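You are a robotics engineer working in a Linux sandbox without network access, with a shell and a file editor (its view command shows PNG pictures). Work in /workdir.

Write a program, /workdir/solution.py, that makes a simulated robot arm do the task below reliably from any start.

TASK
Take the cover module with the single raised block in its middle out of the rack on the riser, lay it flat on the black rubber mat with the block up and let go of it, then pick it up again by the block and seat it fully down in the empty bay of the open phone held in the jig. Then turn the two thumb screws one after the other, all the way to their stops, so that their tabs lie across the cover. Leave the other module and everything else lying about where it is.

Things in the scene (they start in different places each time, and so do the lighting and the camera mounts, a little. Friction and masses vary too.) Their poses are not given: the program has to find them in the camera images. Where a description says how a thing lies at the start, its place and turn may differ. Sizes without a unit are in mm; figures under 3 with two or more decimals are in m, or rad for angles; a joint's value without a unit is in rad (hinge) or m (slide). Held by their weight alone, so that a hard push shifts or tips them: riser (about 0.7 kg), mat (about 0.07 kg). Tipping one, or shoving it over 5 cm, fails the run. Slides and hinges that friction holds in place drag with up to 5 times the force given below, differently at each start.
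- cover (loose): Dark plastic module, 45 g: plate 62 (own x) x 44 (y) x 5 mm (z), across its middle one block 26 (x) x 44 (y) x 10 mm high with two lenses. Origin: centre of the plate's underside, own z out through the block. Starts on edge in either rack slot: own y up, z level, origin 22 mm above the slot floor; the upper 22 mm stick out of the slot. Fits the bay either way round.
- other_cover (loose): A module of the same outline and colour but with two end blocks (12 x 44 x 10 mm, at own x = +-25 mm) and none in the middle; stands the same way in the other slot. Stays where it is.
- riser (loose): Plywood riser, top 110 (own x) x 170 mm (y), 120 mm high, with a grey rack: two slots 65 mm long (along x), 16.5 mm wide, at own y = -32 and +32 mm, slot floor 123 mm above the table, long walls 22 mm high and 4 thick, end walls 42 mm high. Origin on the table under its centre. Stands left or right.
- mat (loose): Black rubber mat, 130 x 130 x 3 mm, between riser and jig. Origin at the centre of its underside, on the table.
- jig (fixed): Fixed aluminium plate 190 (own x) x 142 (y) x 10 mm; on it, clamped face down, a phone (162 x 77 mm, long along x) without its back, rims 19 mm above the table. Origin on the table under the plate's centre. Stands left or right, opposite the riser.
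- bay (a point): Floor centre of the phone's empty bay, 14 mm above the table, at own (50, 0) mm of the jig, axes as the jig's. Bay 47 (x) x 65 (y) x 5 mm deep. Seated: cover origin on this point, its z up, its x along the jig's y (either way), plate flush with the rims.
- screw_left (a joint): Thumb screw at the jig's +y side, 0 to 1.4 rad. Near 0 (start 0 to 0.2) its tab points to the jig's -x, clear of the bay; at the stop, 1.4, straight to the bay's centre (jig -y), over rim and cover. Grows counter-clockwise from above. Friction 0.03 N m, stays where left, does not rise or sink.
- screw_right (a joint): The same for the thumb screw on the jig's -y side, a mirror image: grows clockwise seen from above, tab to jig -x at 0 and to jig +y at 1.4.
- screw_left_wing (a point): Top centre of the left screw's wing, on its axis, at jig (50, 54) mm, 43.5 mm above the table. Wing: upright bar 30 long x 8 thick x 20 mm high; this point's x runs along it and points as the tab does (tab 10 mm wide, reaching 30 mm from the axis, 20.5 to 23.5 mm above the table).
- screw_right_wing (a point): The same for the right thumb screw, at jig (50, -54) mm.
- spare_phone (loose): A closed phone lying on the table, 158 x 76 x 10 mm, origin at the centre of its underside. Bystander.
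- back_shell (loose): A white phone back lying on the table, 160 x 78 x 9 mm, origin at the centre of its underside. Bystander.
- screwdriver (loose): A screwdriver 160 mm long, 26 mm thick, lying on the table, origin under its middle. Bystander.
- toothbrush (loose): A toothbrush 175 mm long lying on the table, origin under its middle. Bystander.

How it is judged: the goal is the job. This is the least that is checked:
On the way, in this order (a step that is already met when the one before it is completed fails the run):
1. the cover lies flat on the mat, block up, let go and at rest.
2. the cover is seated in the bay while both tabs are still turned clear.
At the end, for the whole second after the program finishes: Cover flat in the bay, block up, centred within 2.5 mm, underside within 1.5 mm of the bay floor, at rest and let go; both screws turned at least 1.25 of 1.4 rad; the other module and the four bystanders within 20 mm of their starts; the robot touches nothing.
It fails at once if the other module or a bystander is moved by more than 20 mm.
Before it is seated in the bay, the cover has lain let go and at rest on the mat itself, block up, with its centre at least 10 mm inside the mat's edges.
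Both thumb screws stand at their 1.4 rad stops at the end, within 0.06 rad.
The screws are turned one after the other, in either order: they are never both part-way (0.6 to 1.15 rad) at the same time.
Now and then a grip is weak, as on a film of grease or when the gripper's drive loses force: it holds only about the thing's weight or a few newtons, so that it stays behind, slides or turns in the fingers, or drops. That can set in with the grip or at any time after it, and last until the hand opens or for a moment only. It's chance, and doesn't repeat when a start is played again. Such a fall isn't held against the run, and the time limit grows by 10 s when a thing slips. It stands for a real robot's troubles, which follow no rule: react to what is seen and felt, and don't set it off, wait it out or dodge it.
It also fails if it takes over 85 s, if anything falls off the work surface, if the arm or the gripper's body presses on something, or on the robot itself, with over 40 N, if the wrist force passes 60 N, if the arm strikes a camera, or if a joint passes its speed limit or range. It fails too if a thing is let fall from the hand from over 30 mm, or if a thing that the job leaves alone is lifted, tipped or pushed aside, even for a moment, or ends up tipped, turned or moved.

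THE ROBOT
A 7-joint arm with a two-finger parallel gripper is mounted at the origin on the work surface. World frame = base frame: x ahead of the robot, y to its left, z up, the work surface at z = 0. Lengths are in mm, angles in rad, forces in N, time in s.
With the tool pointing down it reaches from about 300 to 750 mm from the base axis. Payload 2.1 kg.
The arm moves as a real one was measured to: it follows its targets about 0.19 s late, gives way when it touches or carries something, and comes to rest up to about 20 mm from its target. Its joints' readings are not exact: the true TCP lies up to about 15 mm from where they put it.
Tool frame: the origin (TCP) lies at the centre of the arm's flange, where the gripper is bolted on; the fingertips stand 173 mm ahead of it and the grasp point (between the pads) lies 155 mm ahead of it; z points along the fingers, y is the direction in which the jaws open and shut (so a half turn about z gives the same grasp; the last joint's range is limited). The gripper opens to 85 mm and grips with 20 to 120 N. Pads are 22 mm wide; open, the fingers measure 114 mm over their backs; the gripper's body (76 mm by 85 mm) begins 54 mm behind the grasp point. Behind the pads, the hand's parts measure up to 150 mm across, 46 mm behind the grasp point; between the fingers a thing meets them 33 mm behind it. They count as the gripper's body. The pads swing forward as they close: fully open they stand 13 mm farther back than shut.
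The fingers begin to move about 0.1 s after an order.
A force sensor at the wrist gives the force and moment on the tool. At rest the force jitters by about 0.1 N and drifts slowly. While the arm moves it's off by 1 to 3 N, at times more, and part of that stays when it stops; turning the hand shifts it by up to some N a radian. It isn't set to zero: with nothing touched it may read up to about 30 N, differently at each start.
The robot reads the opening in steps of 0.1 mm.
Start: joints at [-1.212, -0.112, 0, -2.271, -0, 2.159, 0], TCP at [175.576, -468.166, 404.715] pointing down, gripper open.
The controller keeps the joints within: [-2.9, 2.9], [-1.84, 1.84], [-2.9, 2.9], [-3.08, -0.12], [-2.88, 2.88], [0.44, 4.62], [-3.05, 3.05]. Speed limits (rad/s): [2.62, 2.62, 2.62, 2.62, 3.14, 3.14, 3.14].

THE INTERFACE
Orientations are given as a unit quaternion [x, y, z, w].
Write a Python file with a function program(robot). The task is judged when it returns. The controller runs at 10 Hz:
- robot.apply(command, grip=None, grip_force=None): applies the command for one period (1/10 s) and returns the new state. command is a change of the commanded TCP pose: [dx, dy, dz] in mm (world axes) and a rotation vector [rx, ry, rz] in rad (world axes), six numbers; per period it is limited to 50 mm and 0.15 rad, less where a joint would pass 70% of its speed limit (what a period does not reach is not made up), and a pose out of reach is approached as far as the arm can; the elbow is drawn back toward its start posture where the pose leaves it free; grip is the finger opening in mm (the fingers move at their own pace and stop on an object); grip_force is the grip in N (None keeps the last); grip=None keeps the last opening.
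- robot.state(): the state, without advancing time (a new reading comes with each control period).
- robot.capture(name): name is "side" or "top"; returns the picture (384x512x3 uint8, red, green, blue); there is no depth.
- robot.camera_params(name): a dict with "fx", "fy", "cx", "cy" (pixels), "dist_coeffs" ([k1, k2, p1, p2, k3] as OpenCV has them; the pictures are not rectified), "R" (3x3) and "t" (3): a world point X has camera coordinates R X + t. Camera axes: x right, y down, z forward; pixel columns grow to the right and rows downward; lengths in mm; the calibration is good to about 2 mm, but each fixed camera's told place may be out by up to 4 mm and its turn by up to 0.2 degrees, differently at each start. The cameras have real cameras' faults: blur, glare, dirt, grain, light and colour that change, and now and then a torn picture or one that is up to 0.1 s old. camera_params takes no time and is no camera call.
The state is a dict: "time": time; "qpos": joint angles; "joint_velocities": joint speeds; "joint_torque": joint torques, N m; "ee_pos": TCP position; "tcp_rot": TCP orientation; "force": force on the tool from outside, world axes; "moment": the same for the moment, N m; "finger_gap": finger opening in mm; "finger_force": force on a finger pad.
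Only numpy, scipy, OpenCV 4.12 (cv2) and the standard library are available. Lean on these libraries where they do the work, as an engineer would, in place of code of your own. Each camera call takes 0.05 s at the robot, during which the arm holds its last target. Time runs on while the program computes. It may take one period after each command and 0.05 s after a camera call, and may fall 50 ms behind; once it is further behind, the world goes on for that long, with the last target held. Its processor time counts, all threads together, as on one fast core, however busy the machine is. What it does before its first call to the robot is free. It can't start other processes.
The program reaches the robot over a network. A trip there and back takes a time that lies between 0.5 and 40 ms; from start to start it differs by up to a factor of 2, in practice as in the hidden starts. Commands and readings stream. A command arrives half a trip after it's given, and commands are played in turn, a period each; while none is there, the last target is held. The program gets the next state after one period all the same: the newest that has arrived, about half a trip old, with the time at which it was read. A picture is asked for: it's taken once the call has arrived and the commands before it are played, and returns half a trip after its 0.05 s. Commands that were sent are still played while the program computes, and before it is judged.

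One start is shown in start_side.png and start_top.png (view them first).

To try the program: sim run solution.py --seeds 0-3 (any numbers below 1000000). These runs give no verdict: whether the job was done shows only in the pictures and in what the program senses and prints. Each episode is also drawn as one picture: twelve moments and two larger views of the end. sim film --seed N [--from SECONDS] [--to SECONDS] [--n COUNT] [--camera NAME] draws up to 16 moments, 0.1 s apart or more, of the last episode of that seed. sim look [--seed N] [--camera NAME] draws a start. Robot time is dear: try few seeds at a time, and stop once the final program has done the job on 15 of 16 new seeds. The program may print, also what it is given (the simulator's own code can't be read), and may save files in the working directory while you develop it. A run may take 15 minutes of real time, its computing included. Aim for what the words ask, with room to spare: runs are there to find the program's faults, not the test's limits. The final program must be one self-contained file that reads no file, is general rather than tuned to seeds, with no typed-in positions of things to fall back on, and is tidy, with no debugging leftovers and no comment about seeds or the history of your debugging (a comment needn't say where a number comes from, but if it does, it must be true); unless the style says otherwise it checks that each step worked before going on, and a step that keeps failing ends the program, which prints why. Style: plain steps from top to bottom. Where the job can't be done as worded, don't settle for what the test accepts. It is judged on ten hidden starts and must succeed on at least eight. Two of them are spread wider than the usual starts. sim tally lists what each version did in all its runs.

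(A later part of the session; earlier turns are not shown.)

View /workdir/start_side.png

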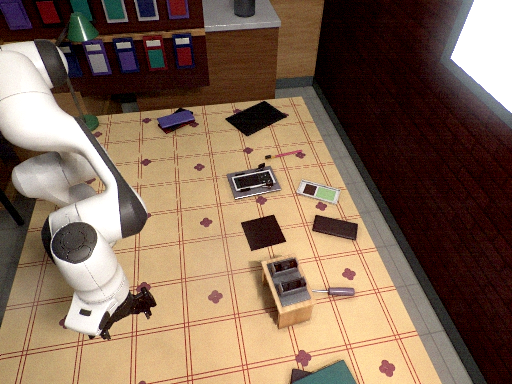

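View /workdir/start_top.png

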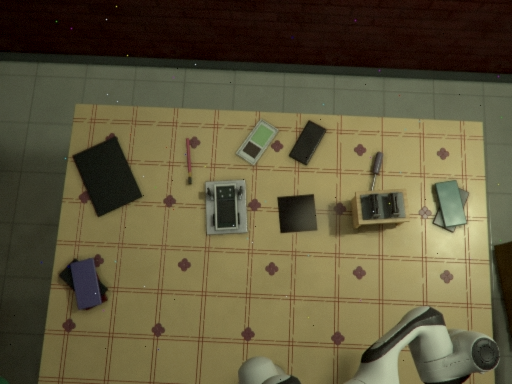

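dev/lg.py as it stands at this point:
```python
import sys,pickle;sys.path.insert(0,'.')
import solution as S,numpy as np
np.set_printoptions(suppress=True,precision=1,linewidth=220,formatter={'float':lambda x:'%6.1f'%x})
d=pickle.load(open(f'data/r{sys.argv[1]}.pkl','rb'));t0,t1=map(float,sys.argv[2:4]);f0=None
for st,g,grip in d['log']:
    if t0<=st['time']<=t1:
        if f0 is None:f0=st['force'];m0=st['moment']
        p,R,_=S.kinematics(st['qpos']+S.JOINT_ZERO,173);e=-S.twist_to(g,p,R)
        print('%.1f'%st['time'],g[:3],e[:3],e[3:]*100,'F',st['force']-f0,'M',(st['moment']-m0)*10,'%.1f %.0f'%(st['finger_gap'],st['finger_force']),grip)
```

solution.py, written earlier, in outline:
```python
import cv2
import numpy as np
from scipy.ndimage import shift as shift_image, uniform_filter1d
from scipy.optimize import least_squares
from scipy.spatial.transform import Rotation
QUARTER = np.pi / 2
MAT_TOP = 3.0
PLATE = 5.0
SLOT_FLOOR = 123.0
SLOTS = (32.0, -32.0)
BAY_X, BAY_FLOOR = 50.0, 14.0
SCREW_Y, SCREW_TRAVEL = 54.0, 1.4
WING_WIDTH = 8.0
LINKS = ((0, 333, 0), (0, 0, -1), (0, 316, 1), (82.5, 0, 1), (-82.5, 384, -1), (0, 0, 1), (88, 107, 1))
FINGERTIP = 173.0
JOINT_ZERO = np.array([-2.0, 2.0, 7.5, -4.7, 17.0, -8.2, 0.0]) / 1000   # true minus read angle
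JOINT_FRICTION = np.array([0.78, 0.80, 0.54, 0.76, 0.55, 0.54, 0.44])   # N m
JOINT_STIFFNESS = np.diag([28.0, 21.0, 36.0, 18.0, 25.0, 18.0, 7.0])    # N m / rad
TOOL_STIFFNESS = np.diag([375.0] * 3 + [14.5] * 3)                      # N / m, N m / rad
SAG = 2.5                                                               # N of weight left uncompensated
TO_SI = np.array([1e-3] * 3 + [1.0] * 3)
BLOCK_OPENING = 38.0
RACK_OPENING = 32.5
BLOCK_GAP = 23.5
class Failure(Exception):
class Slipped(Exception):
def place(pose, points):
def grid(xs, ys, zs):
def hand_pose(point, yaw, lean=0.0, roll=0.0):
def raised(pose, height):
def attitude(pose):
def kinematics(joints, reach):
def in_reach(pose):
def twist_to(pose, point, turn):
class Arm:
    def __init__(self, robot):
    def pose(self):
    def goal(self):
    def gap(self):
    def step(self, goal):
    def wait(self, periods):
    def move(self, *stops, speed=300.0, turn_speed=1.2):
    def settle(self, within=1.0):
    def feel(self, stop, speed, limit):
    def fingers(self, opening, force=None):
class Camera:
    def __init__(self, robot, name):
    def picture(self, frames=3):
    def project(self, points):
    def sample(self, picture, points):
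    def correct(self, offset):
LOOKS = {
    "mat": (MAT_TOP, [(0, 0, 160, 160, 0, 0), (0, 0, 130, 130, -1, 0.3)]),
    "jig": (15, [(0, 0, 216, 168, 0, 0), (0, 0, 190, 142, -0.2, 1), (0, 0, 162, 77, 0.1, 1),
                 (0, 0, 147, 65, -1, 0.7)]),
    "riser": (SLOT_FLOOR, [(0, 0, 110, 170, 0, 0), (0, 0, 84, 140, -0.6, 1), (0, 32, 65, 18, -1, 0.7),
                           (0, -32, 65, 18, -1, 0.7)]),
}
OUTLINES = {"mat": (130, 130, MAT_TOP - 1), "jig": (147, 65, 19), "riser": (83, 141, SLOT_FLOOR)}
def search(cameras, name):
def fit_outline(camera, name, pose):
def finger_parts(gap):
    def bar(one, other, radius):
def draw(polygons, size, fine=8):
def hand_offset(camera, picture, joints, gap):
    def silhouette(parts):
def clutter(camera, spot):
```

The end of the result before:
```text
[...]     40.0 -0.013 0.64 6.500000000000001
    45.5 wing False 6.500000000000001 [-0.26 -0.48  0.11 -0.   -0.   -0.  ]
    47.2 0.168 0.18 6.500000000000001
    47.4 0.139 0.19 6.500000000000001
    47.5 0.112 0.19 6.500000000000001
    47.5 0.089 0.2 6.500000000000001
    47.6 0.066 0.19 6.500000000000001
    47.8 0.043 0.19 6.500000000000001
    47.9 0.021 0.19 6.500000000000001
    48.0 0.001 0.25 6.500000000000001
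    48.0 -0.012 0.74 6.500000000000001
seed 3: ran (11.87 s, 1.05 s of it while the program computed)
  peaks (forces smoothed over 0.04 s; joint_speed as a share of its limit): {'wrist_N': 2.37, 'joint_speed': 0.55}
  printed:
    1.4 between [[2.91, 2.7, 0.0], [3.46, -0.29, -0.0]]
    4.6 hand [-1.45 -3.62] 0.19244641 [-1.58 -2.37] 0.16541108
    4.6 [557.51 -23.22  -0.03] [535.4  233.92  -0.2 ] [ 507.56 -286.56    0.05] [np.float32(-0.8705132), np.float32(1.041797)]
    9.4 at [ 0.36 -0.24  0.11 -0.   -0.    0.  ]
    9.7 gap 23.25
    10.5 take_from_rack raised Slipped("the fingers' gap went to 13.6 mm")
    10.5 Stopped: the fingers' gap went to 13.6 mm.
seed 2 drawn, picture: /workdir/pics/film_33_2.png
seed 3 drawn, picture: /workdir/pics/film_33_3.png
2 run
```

```bash
cd /workdir; python3 dev/lg.py 3 9.3 11; python3 dev/lg.py 2 8.8 11; python3 dev/lg.py 2 27.5 34; cat > dev/vp.py <<'E'
import sys,pickle;sys.path.insert(0,'.')
import solution as S,numpy as np,cv2
from types import SimpleNamespace as NS
def load(seed):
    d=pickle.load(open(f'data/r{seed}.pkl','rb'));G=[]
    for n,st,im in d['pics']:
        if G and G[-1][0]==n and st['time']-G[-1][1]['time']<.12:G[-1][2].append(im);G[-1][1]=st
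        else:G.append([n,st,[im]])
    G=[(n,st,np.median(i,0).astype(np.float32)) for n,st,i in G];cams={}
    for n in('top','side'):
        f=[g[2] for g in G if g[0]==n][0];c=S.Camera(NS(camera_params=lambda n:d['cam'][n],capture=lambda n:f),n);c.shift=d['shift'][n];cams[n]=c
    return d,G,cams,[c[3] for c in d['calls'] if c[1]=='survey'][0]
def crop(cam,im,P,r=30,z=6):
    c=cv2.getRectSubPix(im,(2*r,2*r),tuple(cam.project(np.array(P,float)).round()+.5));c=(c/np.percentile(c,98)).clip(0,1)**.55*255
    return cv2.resize(c,None,fx=z,fy=z,interpolation=cv2.INTER_CUBIC).clip(0,255).astype(np.uint8)[...,::-1].copy()
if __name__=='__main__':
  rows=[]
  for s in sys.argv[1:]:
    d,G,cams,(mat,jig,riser)=load(s)
    r=[crop(cams[n],im,[*mat[:2],5] if i<4 else S.place(jig,[40,0,20]),z=5) for i,(n,st,im) in enumerate(G[-6:])];rows.append(np.hstack(r))
  cv2.imwrite('/tmp/m.png',np.vstack(rows))
E
python3 dev/vp.py 2
```

View /tmp/m.png

View /workdir/pics/film_33_2.png

```text
9.3 [ 509.5 -324.4  152.5] [   1.0   -0.1    0.7] [  -0.1   -0.2   -0.2] F [   0.0    0.0    0.0] M [   0.0    0.0    0.0] 32.5 0 32.5
9.4 [ 509.5 -324.4  152.5] [   0.4   -0.2    0.1] [  -0.1   -0.0   -0.2] F [  -0.2    0.2   -0.4] M [  -0.0    0.1    0.1] 32.5 0 32.5
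9.5 [ 509.5 -324.4  152.5] [   0.1   -0.4    0.0] [  -0.2    0.0   -0.1] F [   0.1   -0.0   -0.3] M [  -0.1    0.1    0.1] 32.5 0 0.0
9.6 [ 509.5 -324.4  152.5] [   0.3   -0.5    0.6] [  -0.2   -0.1   -0.0] F [  -0.1   -0.3    0.1] M [  -0.8    1.2    1.0] 23.2 59 0.0
9.7 [ 509.5 -324.4  152.5] [   0.2   -0.7    0.5] [  -0.2   -0.1   -0.0] F [  -0.2    0.2   -0.7] M [  -0.6    0.1    0.2] 23.2 59 0.0
9.8 [ 509.5 -324.4  153.6] [   0.2   -0.6   -0.7] [  -0.2   -0.1   -0.0] F [  -0.1    0.1    0.3] M [   0.8    0.5    0.3] 23.2 59 0.0
9.9 [ 509.5 -324.4  155.8] [   0.4   -0.1   -2.7] [  -0.1   -0.1   -0.0] F [  -0.8   -0.2   -0.3] M [  -1.0    2.2    2.1] 25.8 6 0.0
10.0 [ 509.5 -324.4  159.2] [   0.3    0.6   -5.2] [   0.2   -0.0   -0.1] F [  -0.5    0.2   -1.3] M [  -0.9    1.3    1.3] 25.8 5 0.0
10.1 [ 509.5 -324.4  163.6] [   0.2    0.4   -8.1] [   0.3   -0.0    0.0] F [   0.2    0.6   -1.2] M [  -0.6    0.0    0.2] 25.8 5 0.0
10.2 [ 509.5 -324.4  169.2] [   0.4   -0.3  -11.2] [   0.2    0.1    0.1] F [  -0.6    0.3   -0.9] M [  -0.9    1.0    1.0] 25.8 5 0.0
10.3 [ 509.5 -324.4  174.7] [   0.5   -0.5  -12.7] [   0.3    0.1    0.2] F [  -1.0   -0.4   -0.6] M [  -0.8    1.7    1.6] 25.8 4 0.0
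10.4 [ 509.5 -324.4  180.3] [   0.7   -0.6  -12.9] [   0.5    0.1    0.1] F [  -1.0    0.6   -1.4] M [  -0.8    2.4    2.2] 25.4 3 0.0
10.5 [ 509.5 -324.4  185.8] [  -0.2   -0.9  -12.3] [   0.5    0.1    0.1] F [  -1.4    0.0   -0.1] M [  -0.6    0.7    0.7] 13.6 0 0.0
8.8 [ 530.3  241.4  152.5] [  -0.1   -0.5    0.3] [  -0.2   -0.1   -0.1] F [   0.0    0.0    0.0] M [   0.0    0.0    0.0] 32.5 0 32.5
8.9 [ 530.3  241.4  152.5] [  -0.1   -0.3   -0.3] [  -0.2   -0.0   -0.1] F [   0.3    0.5   -0.3] M [  -0.1   -0.0   -0.0] 32.5 0 0.0
9.0 [ 530.3  241.4  152.5] [   0.4   -0.2   -0.0] [  -0.2   -0.1   -0.2] F [  -0.5   -0.1   -0.1] M [  -1.6    2.2    1.3] 23.4 59 0.0
9.1 [ 530.3  241.4  152.5] [   0.4   -0.4   -0.2] [  -0.2    0.0   -0.1] F [  -0.6   -0.0    1.3] M [   2.1    0.4    0.9] 23.4 59 0.0
9.2 [ 530.3  241.4  153.6] [   0.3   -0.4   -1.4] [  -0.2    0.0   -0.1] F [  -0.1    0.3    1.4] M [   2.7   -0.6    0.3] 23.4 59 0.0
9.3 [ 530.3  241.4  155.8] [   0.3   -0.5   -3.5] [  -0.3   -0.0   -0.1] F [   0.2    0.3   -0.4] M [  -0.4   -0.0   -0.1] 23.4 59 0.0
9.4 [ 530.3  241.4  159.2] [   0.0   -0.5   -6.6] [  -0.3    0.1   -0.1] F [   0.4    0.7   -0.5] M [  -1.0    0.2   -0.1] 23.4 59 0.0
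9.5 [ 530.3  241.4  163.6] [  -0.3   -0.5   -9.8] [  -0.3    0.3   -0.1] F [   0.2    0.1   -1.1] M [  -1.0    0.2    0.0] 23.4 59 0.0
9.6 [ 530.3  241.4  169.2] [  -0.4   -0.6  -12.4] [  -0.3    0.3   -0.0] F [   0.1   -0.2   -1.2] M [  -1.0    0.2   -0.0] 23.4 59 0.0
9.7 [ 530.3  241.4  174.7] [  -0.2   -0.6  -13.3] [  -0.3    0.3   -0.0] F [   0.5   -0.3   -1.1] M [  -1.0    0.1   -0.1] 23.4 59 0.0
9.8 [ 530.3  241.4  180.3] [  -0.1   -0.6  -13.2] [  -0.3    0.2   -0.0] F [   0.5    0.2   -1.2] M [  -0.9    0.1   -0.1] 23.4 59 0.0
9.9 [ 530.3  241.4  185.8] [  -0.0   -0.4  -12.8] [  -0.3    0.1   -0.0] F [  -0.0   -0.4   -1.0] M [  -0.9    0.1   -0.0] 23.4 59 0.0
10.0 [ 530.3  241.4  191.4] [  -0.2   -0.3  -12.7] [  -0.2    0.1   -0.0] F [  -0.2    1.1   -0.2] M [  -0.8    0.0   -0.1] 23.4 59 0.0
10.1 [ 530.3  241.4  195.8] [  -0.2   -0.2  -11.6] [  -0.2    0.1   -0.0] F [   0.0   -0.3   -0.7] M [  -0.9    0.2    0.1] 23.4 59 0.0
10.2 [ 530.3  241.4  199.2] [   0.4    0.1   -9.3] [  -0.1    0.1   -0.0] F [  -0.5   -0.2   -0.3] M [  -0.8    0.1   -0.0] 23.4 59 0.0
10.3 [ 530.3  241.4  201.4] [   0.8    0.5   -6.9] [   0.0    0.0    0.0] F [   0.5    0.2   -0.8] M [  -0.7    0.1    0.0] 23.4 59 0.0
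10.4 [ 530.3  241.4  202.5] [   0.8    0.3   -4.9] [  -0.0   -0.0   -0.0] F [  -0.1    0.3   -0.3] M [  -0.8    0.1   -0.0] 23.4 59 0.0
10.5 [ 530.3  241.4  204.5] [   0.8    0.1   -4.8] [   1.3   -0.4   -0.1] F [  -0.1    0.7   -1.1] M [  -0.7    0.1    0.0] 23.4 59 0.0
10.6 [ 530.3  241.4  208.5] [   0.3   -1.2   -8.0] [   3.1   -0.8   -0.0] F [  -0.0    0.1   -1.9] M [  -1.1    0.2    0.0] 23.4 59 0.0
10.7 [ 530.7  239.0  212.2] [  -0.3    0.2  -10.4] [   4.2   -0.8   -2.1] F [  -0.2    0.2   -1.3] M [  -1.0    0.3    0.1] 23.4 59 0.0
10.8 [ 531.5  234.2  215.7] [  -1.0    5.5  -10.1] [   5.5   -1.2   -5.4] F [  -0.6   -0.5   -0.5] M [  -0.2   -0.1   -0.0] 23.4 59 0.0
10.9 [ 532.7  226.9  218.9] [  -2.8   12.7   -8.5] [   7.0   -1.1   -9.0] F [  -0.4    0.8   -0.3] M [   0.6   -0.4    0.0] 23.4 59 0.0
27.6 [ 572.1 -301.5   34.6] [   1.0   -0.8    1.1] [  -0.2   -0.1   -0.0] F [   0.0    0.0    0.0] M [   0.0    0.0    0.0] 24.1 61 0.0
27.6 [ 572.1 -301.5   33.2] [   1.3   -0.7    1.8] [  -0.3   -0.3   -0.0] F [  -0.1   -0.0   -0.1] M [   0.1    0.0   -0.0] 24.1 61 0.0
27.8 [ 572.1 -301.5   31.8] [   0.9   -0.4    2.5] [  -0.3   -0.3   -0.0] F [   0.1    0.7   -0.1] M [   0.1    0.1   -0.0] 24.1 61 0.0
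27.9 [ 572.1 -301.5   30.4] [   0.4   -0.2    3.2] [  -0.2   -0.2   -0.0] F [  -0.2    0.1   -0.0] M [   0.1    0.1   -0.0] 24.1 61 0.0
27.9 [ 572.1 -301.5   28.9] [   0.4   -0.3    3.8] [  -0.2   -0.2    0.0] F [   0.1    0.5    0.1] M [  -0.0    0.1    0.0] 24.1 61 0.0
28.1 [ 572.1 -301.5   27.5] [   0.4   -0.2    3.7] [  -0.2   -0.2    0.0] F [  -0.0   -0.3   -0.2] M [   0.0    0.1   -0.1] 24.1 61 0.0
28.1 [ 572.1 -301.5   26.1] [   0.3   -0.0    3.2] [  -0.1   -0.1    0.0] F [  -0.0   -0.1   -0.2] M [   0.1    0.1   -0.0] 24.1 61 0.0
28.2 [ 572.1 -301.5   24.6] [   0.2    0.2    2.8] [  -0.1   -0.1    0.0] F [   0.7   -0.0   -0.2] M [   0.1    0.1   -0.1] 24.1 61 0.0
28.4 [ 572.1 -301.5   23.2] [   0.1    0.2    2.7] [  -0.1   -0.1    0.0] F [   0.1    0.3    2.0] M [   0.8    0.8   -0.1] 24.1 61 0.0
28.4 [ 572.1 -301.5   21.8] [   0.4   -0.0    4.1] [  -0.2   -0.1    0.0] F [   0.3    0.4    1.1] M [   0.2    0.6   -0.1] 24.1 61 0.0
28.6 [ 572.1 -301.5   20.4] [   0.5   -0.1    5.4] [  -0.2   -0.2    0.0] F [   0.1    0.4    2.5] M [   0.7    1.5   -0.1] 24.1 61 0.0
28.6 [ 572.3 -301.7   20.3] [   0.5    0.1    5.3] [  -0.2   -0.2    0.0] F [   0.3    0.3    3.4] M [   0.7    1.5   -0.0] 24.1 61 0.0
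28.8 [ 572.6 -302.2   20.3] [   0.4    0.4    5.3] [  -0.2   -0.3    0.0] F [   0.2    0.5    2.7] M [   0.6    1.7    0.0] 24.1 61 0.0
28.9 [ 573.0 -303.0   20.3] [   0.4    0.8    5.3] [  -0.2   -0.3    0.1] F [   0.1    0.6    3.2] M [   0.8    1.7   -0.0] 24.1 61 0.0
28.9 [ 573.5 -304.0   20.2] [   0.3    1.4    5.0] [  -0.1   -0.4    0.1] F [   0.3    0.3    2.3] M [   1.0   -0.6    0.2] 24.1 61 0.0
29.1 [ 574.2 -305.2   20.1] [   0.2    2.0    4.8] [  -0.1   -0.5    0.1] F [   0.1    0.2    2.9] M [   2.0    0.8    0.2] 24.1 61 0.0
29.1 [ 574.9 -306.4   20.1] [  -0.1    2.5    4.9] [   0.0   -0.5    0.1] F [   0.0    0.5    2.7] M [   2.1    0.3    0.1] 24.1 61 0.0
29.2 [ 575.6 -307.6   20.0] [  -0.4    2.7    4.7] [   0.1   -0.4    0.2] F [   0.1    0.2    1.9] M [   0.3    0.5   -0.1] 24.1 61 0.0
29.4 [ 576.3 -308.9   19.9] [  -0.5    2.7    4.6] [  -0.0   -0.3    0.1] F [  -0.2    0.7    2.9] M [   1.3    1.4   -0.1] 24.1 61 0.0
29.4 [ 577.0 -310.1   19.9] [  -1.2    3.5    4.7] [   0.1   -0.1    0.1] F [  -0.8    1.5    3.3] M [   3.0    3.5    0.0] 24.1 61 0.0
29.6 [ 577.7 -311.3   19.8] [  -2.0    4.3    4.8] [   0.3    0.1    0.2] F [  -1.2    1.9    3.8] M [   4.1    5.0    0.0] 24.1 61 0.0
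29.6 [ 578.4 -312.6   19.7] [  -2.8    4.8    5.0] [   0.4    0.3    0.3] F [  -2.5    2.3    4.5] M [   5.9    8.0    0.1] 24.1 61 0.0
29.8 [ 579.1 -313.8   19.6] [  -3.6    5.4    5.0] [   0.4    0.3    0.2] F [  -4.0    3.9    5.6] M [   9.7   11.8    0.1] 24.1 62 0.0
29.9 [ 579.7 -314.8   19.6] [  -4.1    6.4    5.1] [   0.4    0.3    0.2] F [  -4.6    4.4    5.7] M [  10.9   13.6    0.5] 24.1 62 0.0
29.9 [ 580.1 -315.5   19.5] [  -4.6    7.1    5.1] [   0.4    0.3    0.3] F [  -4.9    4.5    5.9] M [  11.7   13.8   -0.1] 24.1 62 0.0
30.1 [ 580.4 -316.0   19.5] [  -4.9    7.5    5.2] [   0.6    0.4    0.4] F [  -4.3    4.7    5.7] M [  12.1   13.1   -0.4] 24.1 62 0.0
30.1 [ 580.5 -316.3   19.5] [  -4.9    7.7    5.3] [   0.8    0.6    0.3] F [  -5.2    5.4    6.3] M [  14.1   15.3    0.0] 24.1 62 0.0
30.2 [ 580.5 -316.3   19.5] [  -4.9    7.7    5.3] [   0.7    0.6    0.1] F [  -5.6    5.9    6.9] M [  15.2   16.3    0.8] 24.1 62 0.0
30.4 [ 580.5 -316.3   19.5] [  -5.0    7.7    5.3] [   0.6    0.7    0.3] F [  -5.1    5.9    6.6] M [  15.5   14.9   -0.1] 24.1 62 0.0
30.4 [ 580.5 -316.2   19.4] [  -5.0    7.6    5.3] [   0.9    0.9    0.5] F [  -4.8    5.7    6.7] M [  14.6   14.7   -0.7] 24.1 62 0.0
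30.6 [ 580.4 -316.1   19.2] [  -4.9    7.6    5.5] [   1.4    1.2    0.2] F [  -4.8    5.3    6.6] M [  13.1   14.6    0.2] 24.1 62 0.0
30.6 [ 580.3 -315.9   18.9] [  -4.8    7.3    5.8] [   2.0    1.7   -0.1] F [  -4.9    5.9    6.8] M [  16.2   13.7    0.7] 24.1 62 0.0
30.8 [ 580.2 -315.6   18.5] [  -4.7    7.1    5.8] [   2.3    2.6   -0.1] F [  -6.0    7.7   11.2] M [  21.1   18.5    0.6] 24.1 62 0.0
30.9 [ 580.0 -315.3   18.0] [  -4.5    6.9    6.1] [   2.5    3.3   -0.1] F [  -5.4    6.3    8.6] M [  17.1   16.9    0.6] 24.1 62 0.0
30.9 [ 579.8 -315.0   17.5] [  -4.4    6.6    6.2] [   2.9    3.1   -0.2] F [  -5.6    5.9    8.5] M [  16.9   15.9    0.7] 24.1 62 0.0
31.1 [ 579.6 -314.7   17.0] [  -4.3    6.4    6.3] [   3.3    2.9   -0.3] F [  -4.6    6.8    8.2] M [  18.7   14.3    0.8] 24.1 62 0.0
31.1 [ 579.5 -314.4   16.5] [  -4.1    6.1    6.3] [   3.1    3.0   -0.2] F [  -4.9    6.5    8.3] M [  17.3   15.1    0.4] 24.1 62 0.0
31.2 [ 579.3 -314.2   16.1] [  -4.0    6.0    6.0] [   2.3    3.1   -0.1] F [  -5.6    4.9    8.8] M [  12.8   17.5    0.4] 24.1 62 0.0
31.4 [ 579.2 -314.0   15.8] [  -4.0    5.8    5.9] [   2.2    2.6   -0.2] F [  -5.2    6.1    8.8] M [  16.5   15.1    0.5] 24.1 62 0.0
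31.4 [ 579.2 -313.9   15.6] [  -3.9    5.7    5.7] [   2.2    2.2   -0.2] F [  -6.4    7.6   11.9] M [  19.1   19.0    0.7] 24.1 62 0.0
31.6 [ 579.1 -313.8   15.5] [  -3.9    5.7    5.7] [   2.1    1.9   -0.0] F [  -7.0    7.9   11.5] M [  20.0   19.4    0.0] 24.1 62 0.0
31.6 [ 579.1 -313.8   15.5] [  -3.9    5.7    5.5] [   1.5    1.7    0.4] F [  -7.2    7.4   12.2] M [  17.6   21.3   -1.6] 24.1 62 0.0
31.8 [ 579.1 -313.8   15.5] [  -3.8    5.7    5.5] [   1.5    1.7    0.2] F [  -7.5    7.5   11.8] M [  19.4   22.0   -0.4] 24.1 62 0.0
31.9 [ 578.2 -312.4   14.7] [  -2.9    4.3    6.3] [   1.5    1.7    0.0] F [  -7.5    7.8   11.6] M [  19.0   21.8    0.4] 24.1 62 0.0
31.9 [ 577.2 -310.9   13.9] [  -2.0    3.0    6.9] [   1.1    1.6   -0.1] F [  -7.7    6.5   12.8] M [  16.2   21.5    0.6] 24.1 63 0.0
32.0 [ 576.3 -309.5   13.1] [  -1.1    1.6    7.5] [   0.4    1.3   -0.1] F [  -7.3    5.1   12.6] M [  12.4   20.0    0.6] 24.1 63 0.0
32.1 [ 575.4 -308.0   12.3] [  -0.2    0.1    8.3] [   0.2    0.9   -0.1] F [  -6.1    5.7   12.8] M [  15.6   16.7    0.6] 24.1 63 0.0
32.2 [ 574.4 -306.6   11.5] [   0.7   -1.2    9.0] [   0.0    0.6   -0.1] F [  -6.1    4.7   13.0] M [  13.3   17.0    0.6] 24.1 63 0.0
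32.4 [ 574.4 -306.6   11.5] [   0.7   -1.2    9.0] [  -0.1    0.2   -0.1] F [  -6.2    3.9   13.2] M [  10.4   17.8    0.7] 24.1 63 0.0
32.5 [ 574.4 -306.6   11.5] [   0.8   -1.2    9.0] [  -0.0    0.1   -0.1] F [  -6.4    4.5   13.3] M [  12.3   18.4    0.9] 24.1 63 0.0
32.5 [ 574.4 -306.6   11.5] [   0.8   -1.2    9.0] [   0.0    0.1   -0.1] F [  -6.5    4.5   13.3] M [  12.0   18.4    0.9] 24.1 63 0.0
32.6 [ 574.4 -306.6   11.5] [   0.7   -1.2    9.0] [  -0.0    0.1   -0.1] F [  -5.9    3.8   12.8] M [  11.0   16.7    0.9] 24.1 63 0.0
32.8 [ 574.6 -306.8   13.3] [   0.6   -0.9    7.2] [  -0.1   -0.2   -0.1] F [  -5.2    3.5   12.4] M [  10.1   15.4    0.8] 24.1 62 0.0
32.9 [ 574.7 -307.1   15.1] [   0.5   -0.7    5.5] [  -0.2   -0.2   -0.1] F [  -4.9    3.5   11.2] M [  10.0   14.8    0.9] 24.1 62 0.0
33.0 [ 574.9 -307.3   16.9] [   0.3   -0.5    3.7] [  -0.2   -0.2   -0.1] F [  -4.8    3.4   10.4] M [   9.7   14.2    0.9] 24.1 62 0.0
33.0 [ 575.0 -307.6   18.7] [   0.2   -0.2    1.9] [  -0.2   -0.2   -0.1] F [  -5.0    3.3    9.6] M [   9.5   14.8    0.8] 24.1 62 0.0
33.1 [ 575.2 -307.8   20.5] [   0.1   -0.0    0.2] [  -0.2   -0.2   -0.1] F [  -3.0    2.1    5.4] M [   6.5    9.4    0.8] 24.1 62 0.0
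33.2 [ 575.2 -307.8   20.5] [   0.1   -0.0    0.2] [  -0.2   -0.2   -0.1] F [  -2.8    2.0    4.6] M [   6.2    8.9    0.8] 24.1 62 38.0
33.4 [ 575.2 -307.8   20.5] [   0.5   -0.2   -0.5] [  -0.2   -0.4   -0.1] F [   0.7    0.6    0.6] M [   1.1    0.8    0.0] 37.0 0 38.0
33.5 [ 575.2 -307.8   20.5] [   0.5   -0.3   -1.6] [  -0.2   -0.3   -0.1] F [  -0.0    0.5    1.9] M [   2.0    1.0   -0.1] 38.0 1 38.0
33.5 [ 575.2 -307.8   20.5] [   1.0   -0.5   -1.2] [  -0.3   -0.4   -0.1] F [  -0.1    0.5    0.5] M [   1.4    0.9   -0.0] 38.0 0 38.0
33.6 [ 575.2 -307.8   25.0] [   1.2   -0.6   -5.5] [  -0.3   -0.5   -0.1] F [   0.1    0.5    0.5] M [   1.3    1.0   -0.0] 38.0 0 38.0
33.8 [ 575.2 -307.8   34.0] [   1.4   -0.7  -14.2] [  -0.3   -0.5   -0.1] F [   0.1    0.3   -0.4] M [   1.4    1.1   -0.0] 38.0 0 38.0
33.9 [ 575.2 -307.8   43.0] [   2.1   -1.1  -20.1] [  -0.4   -0.7   -0.1] F [  -0.9    0.3   -0.6] M [   1.4    1.0   -0.0] 38.0 0 38.0
34.0 [ 575.2 -307.8   52.0] [   2.6   -1.2  -22.3] [  -0.4   -0.8   -0.1] F [   0.1   -0.7   -0.4] M [   1.3    1.1    0.0] 38.0 0 38.0
```

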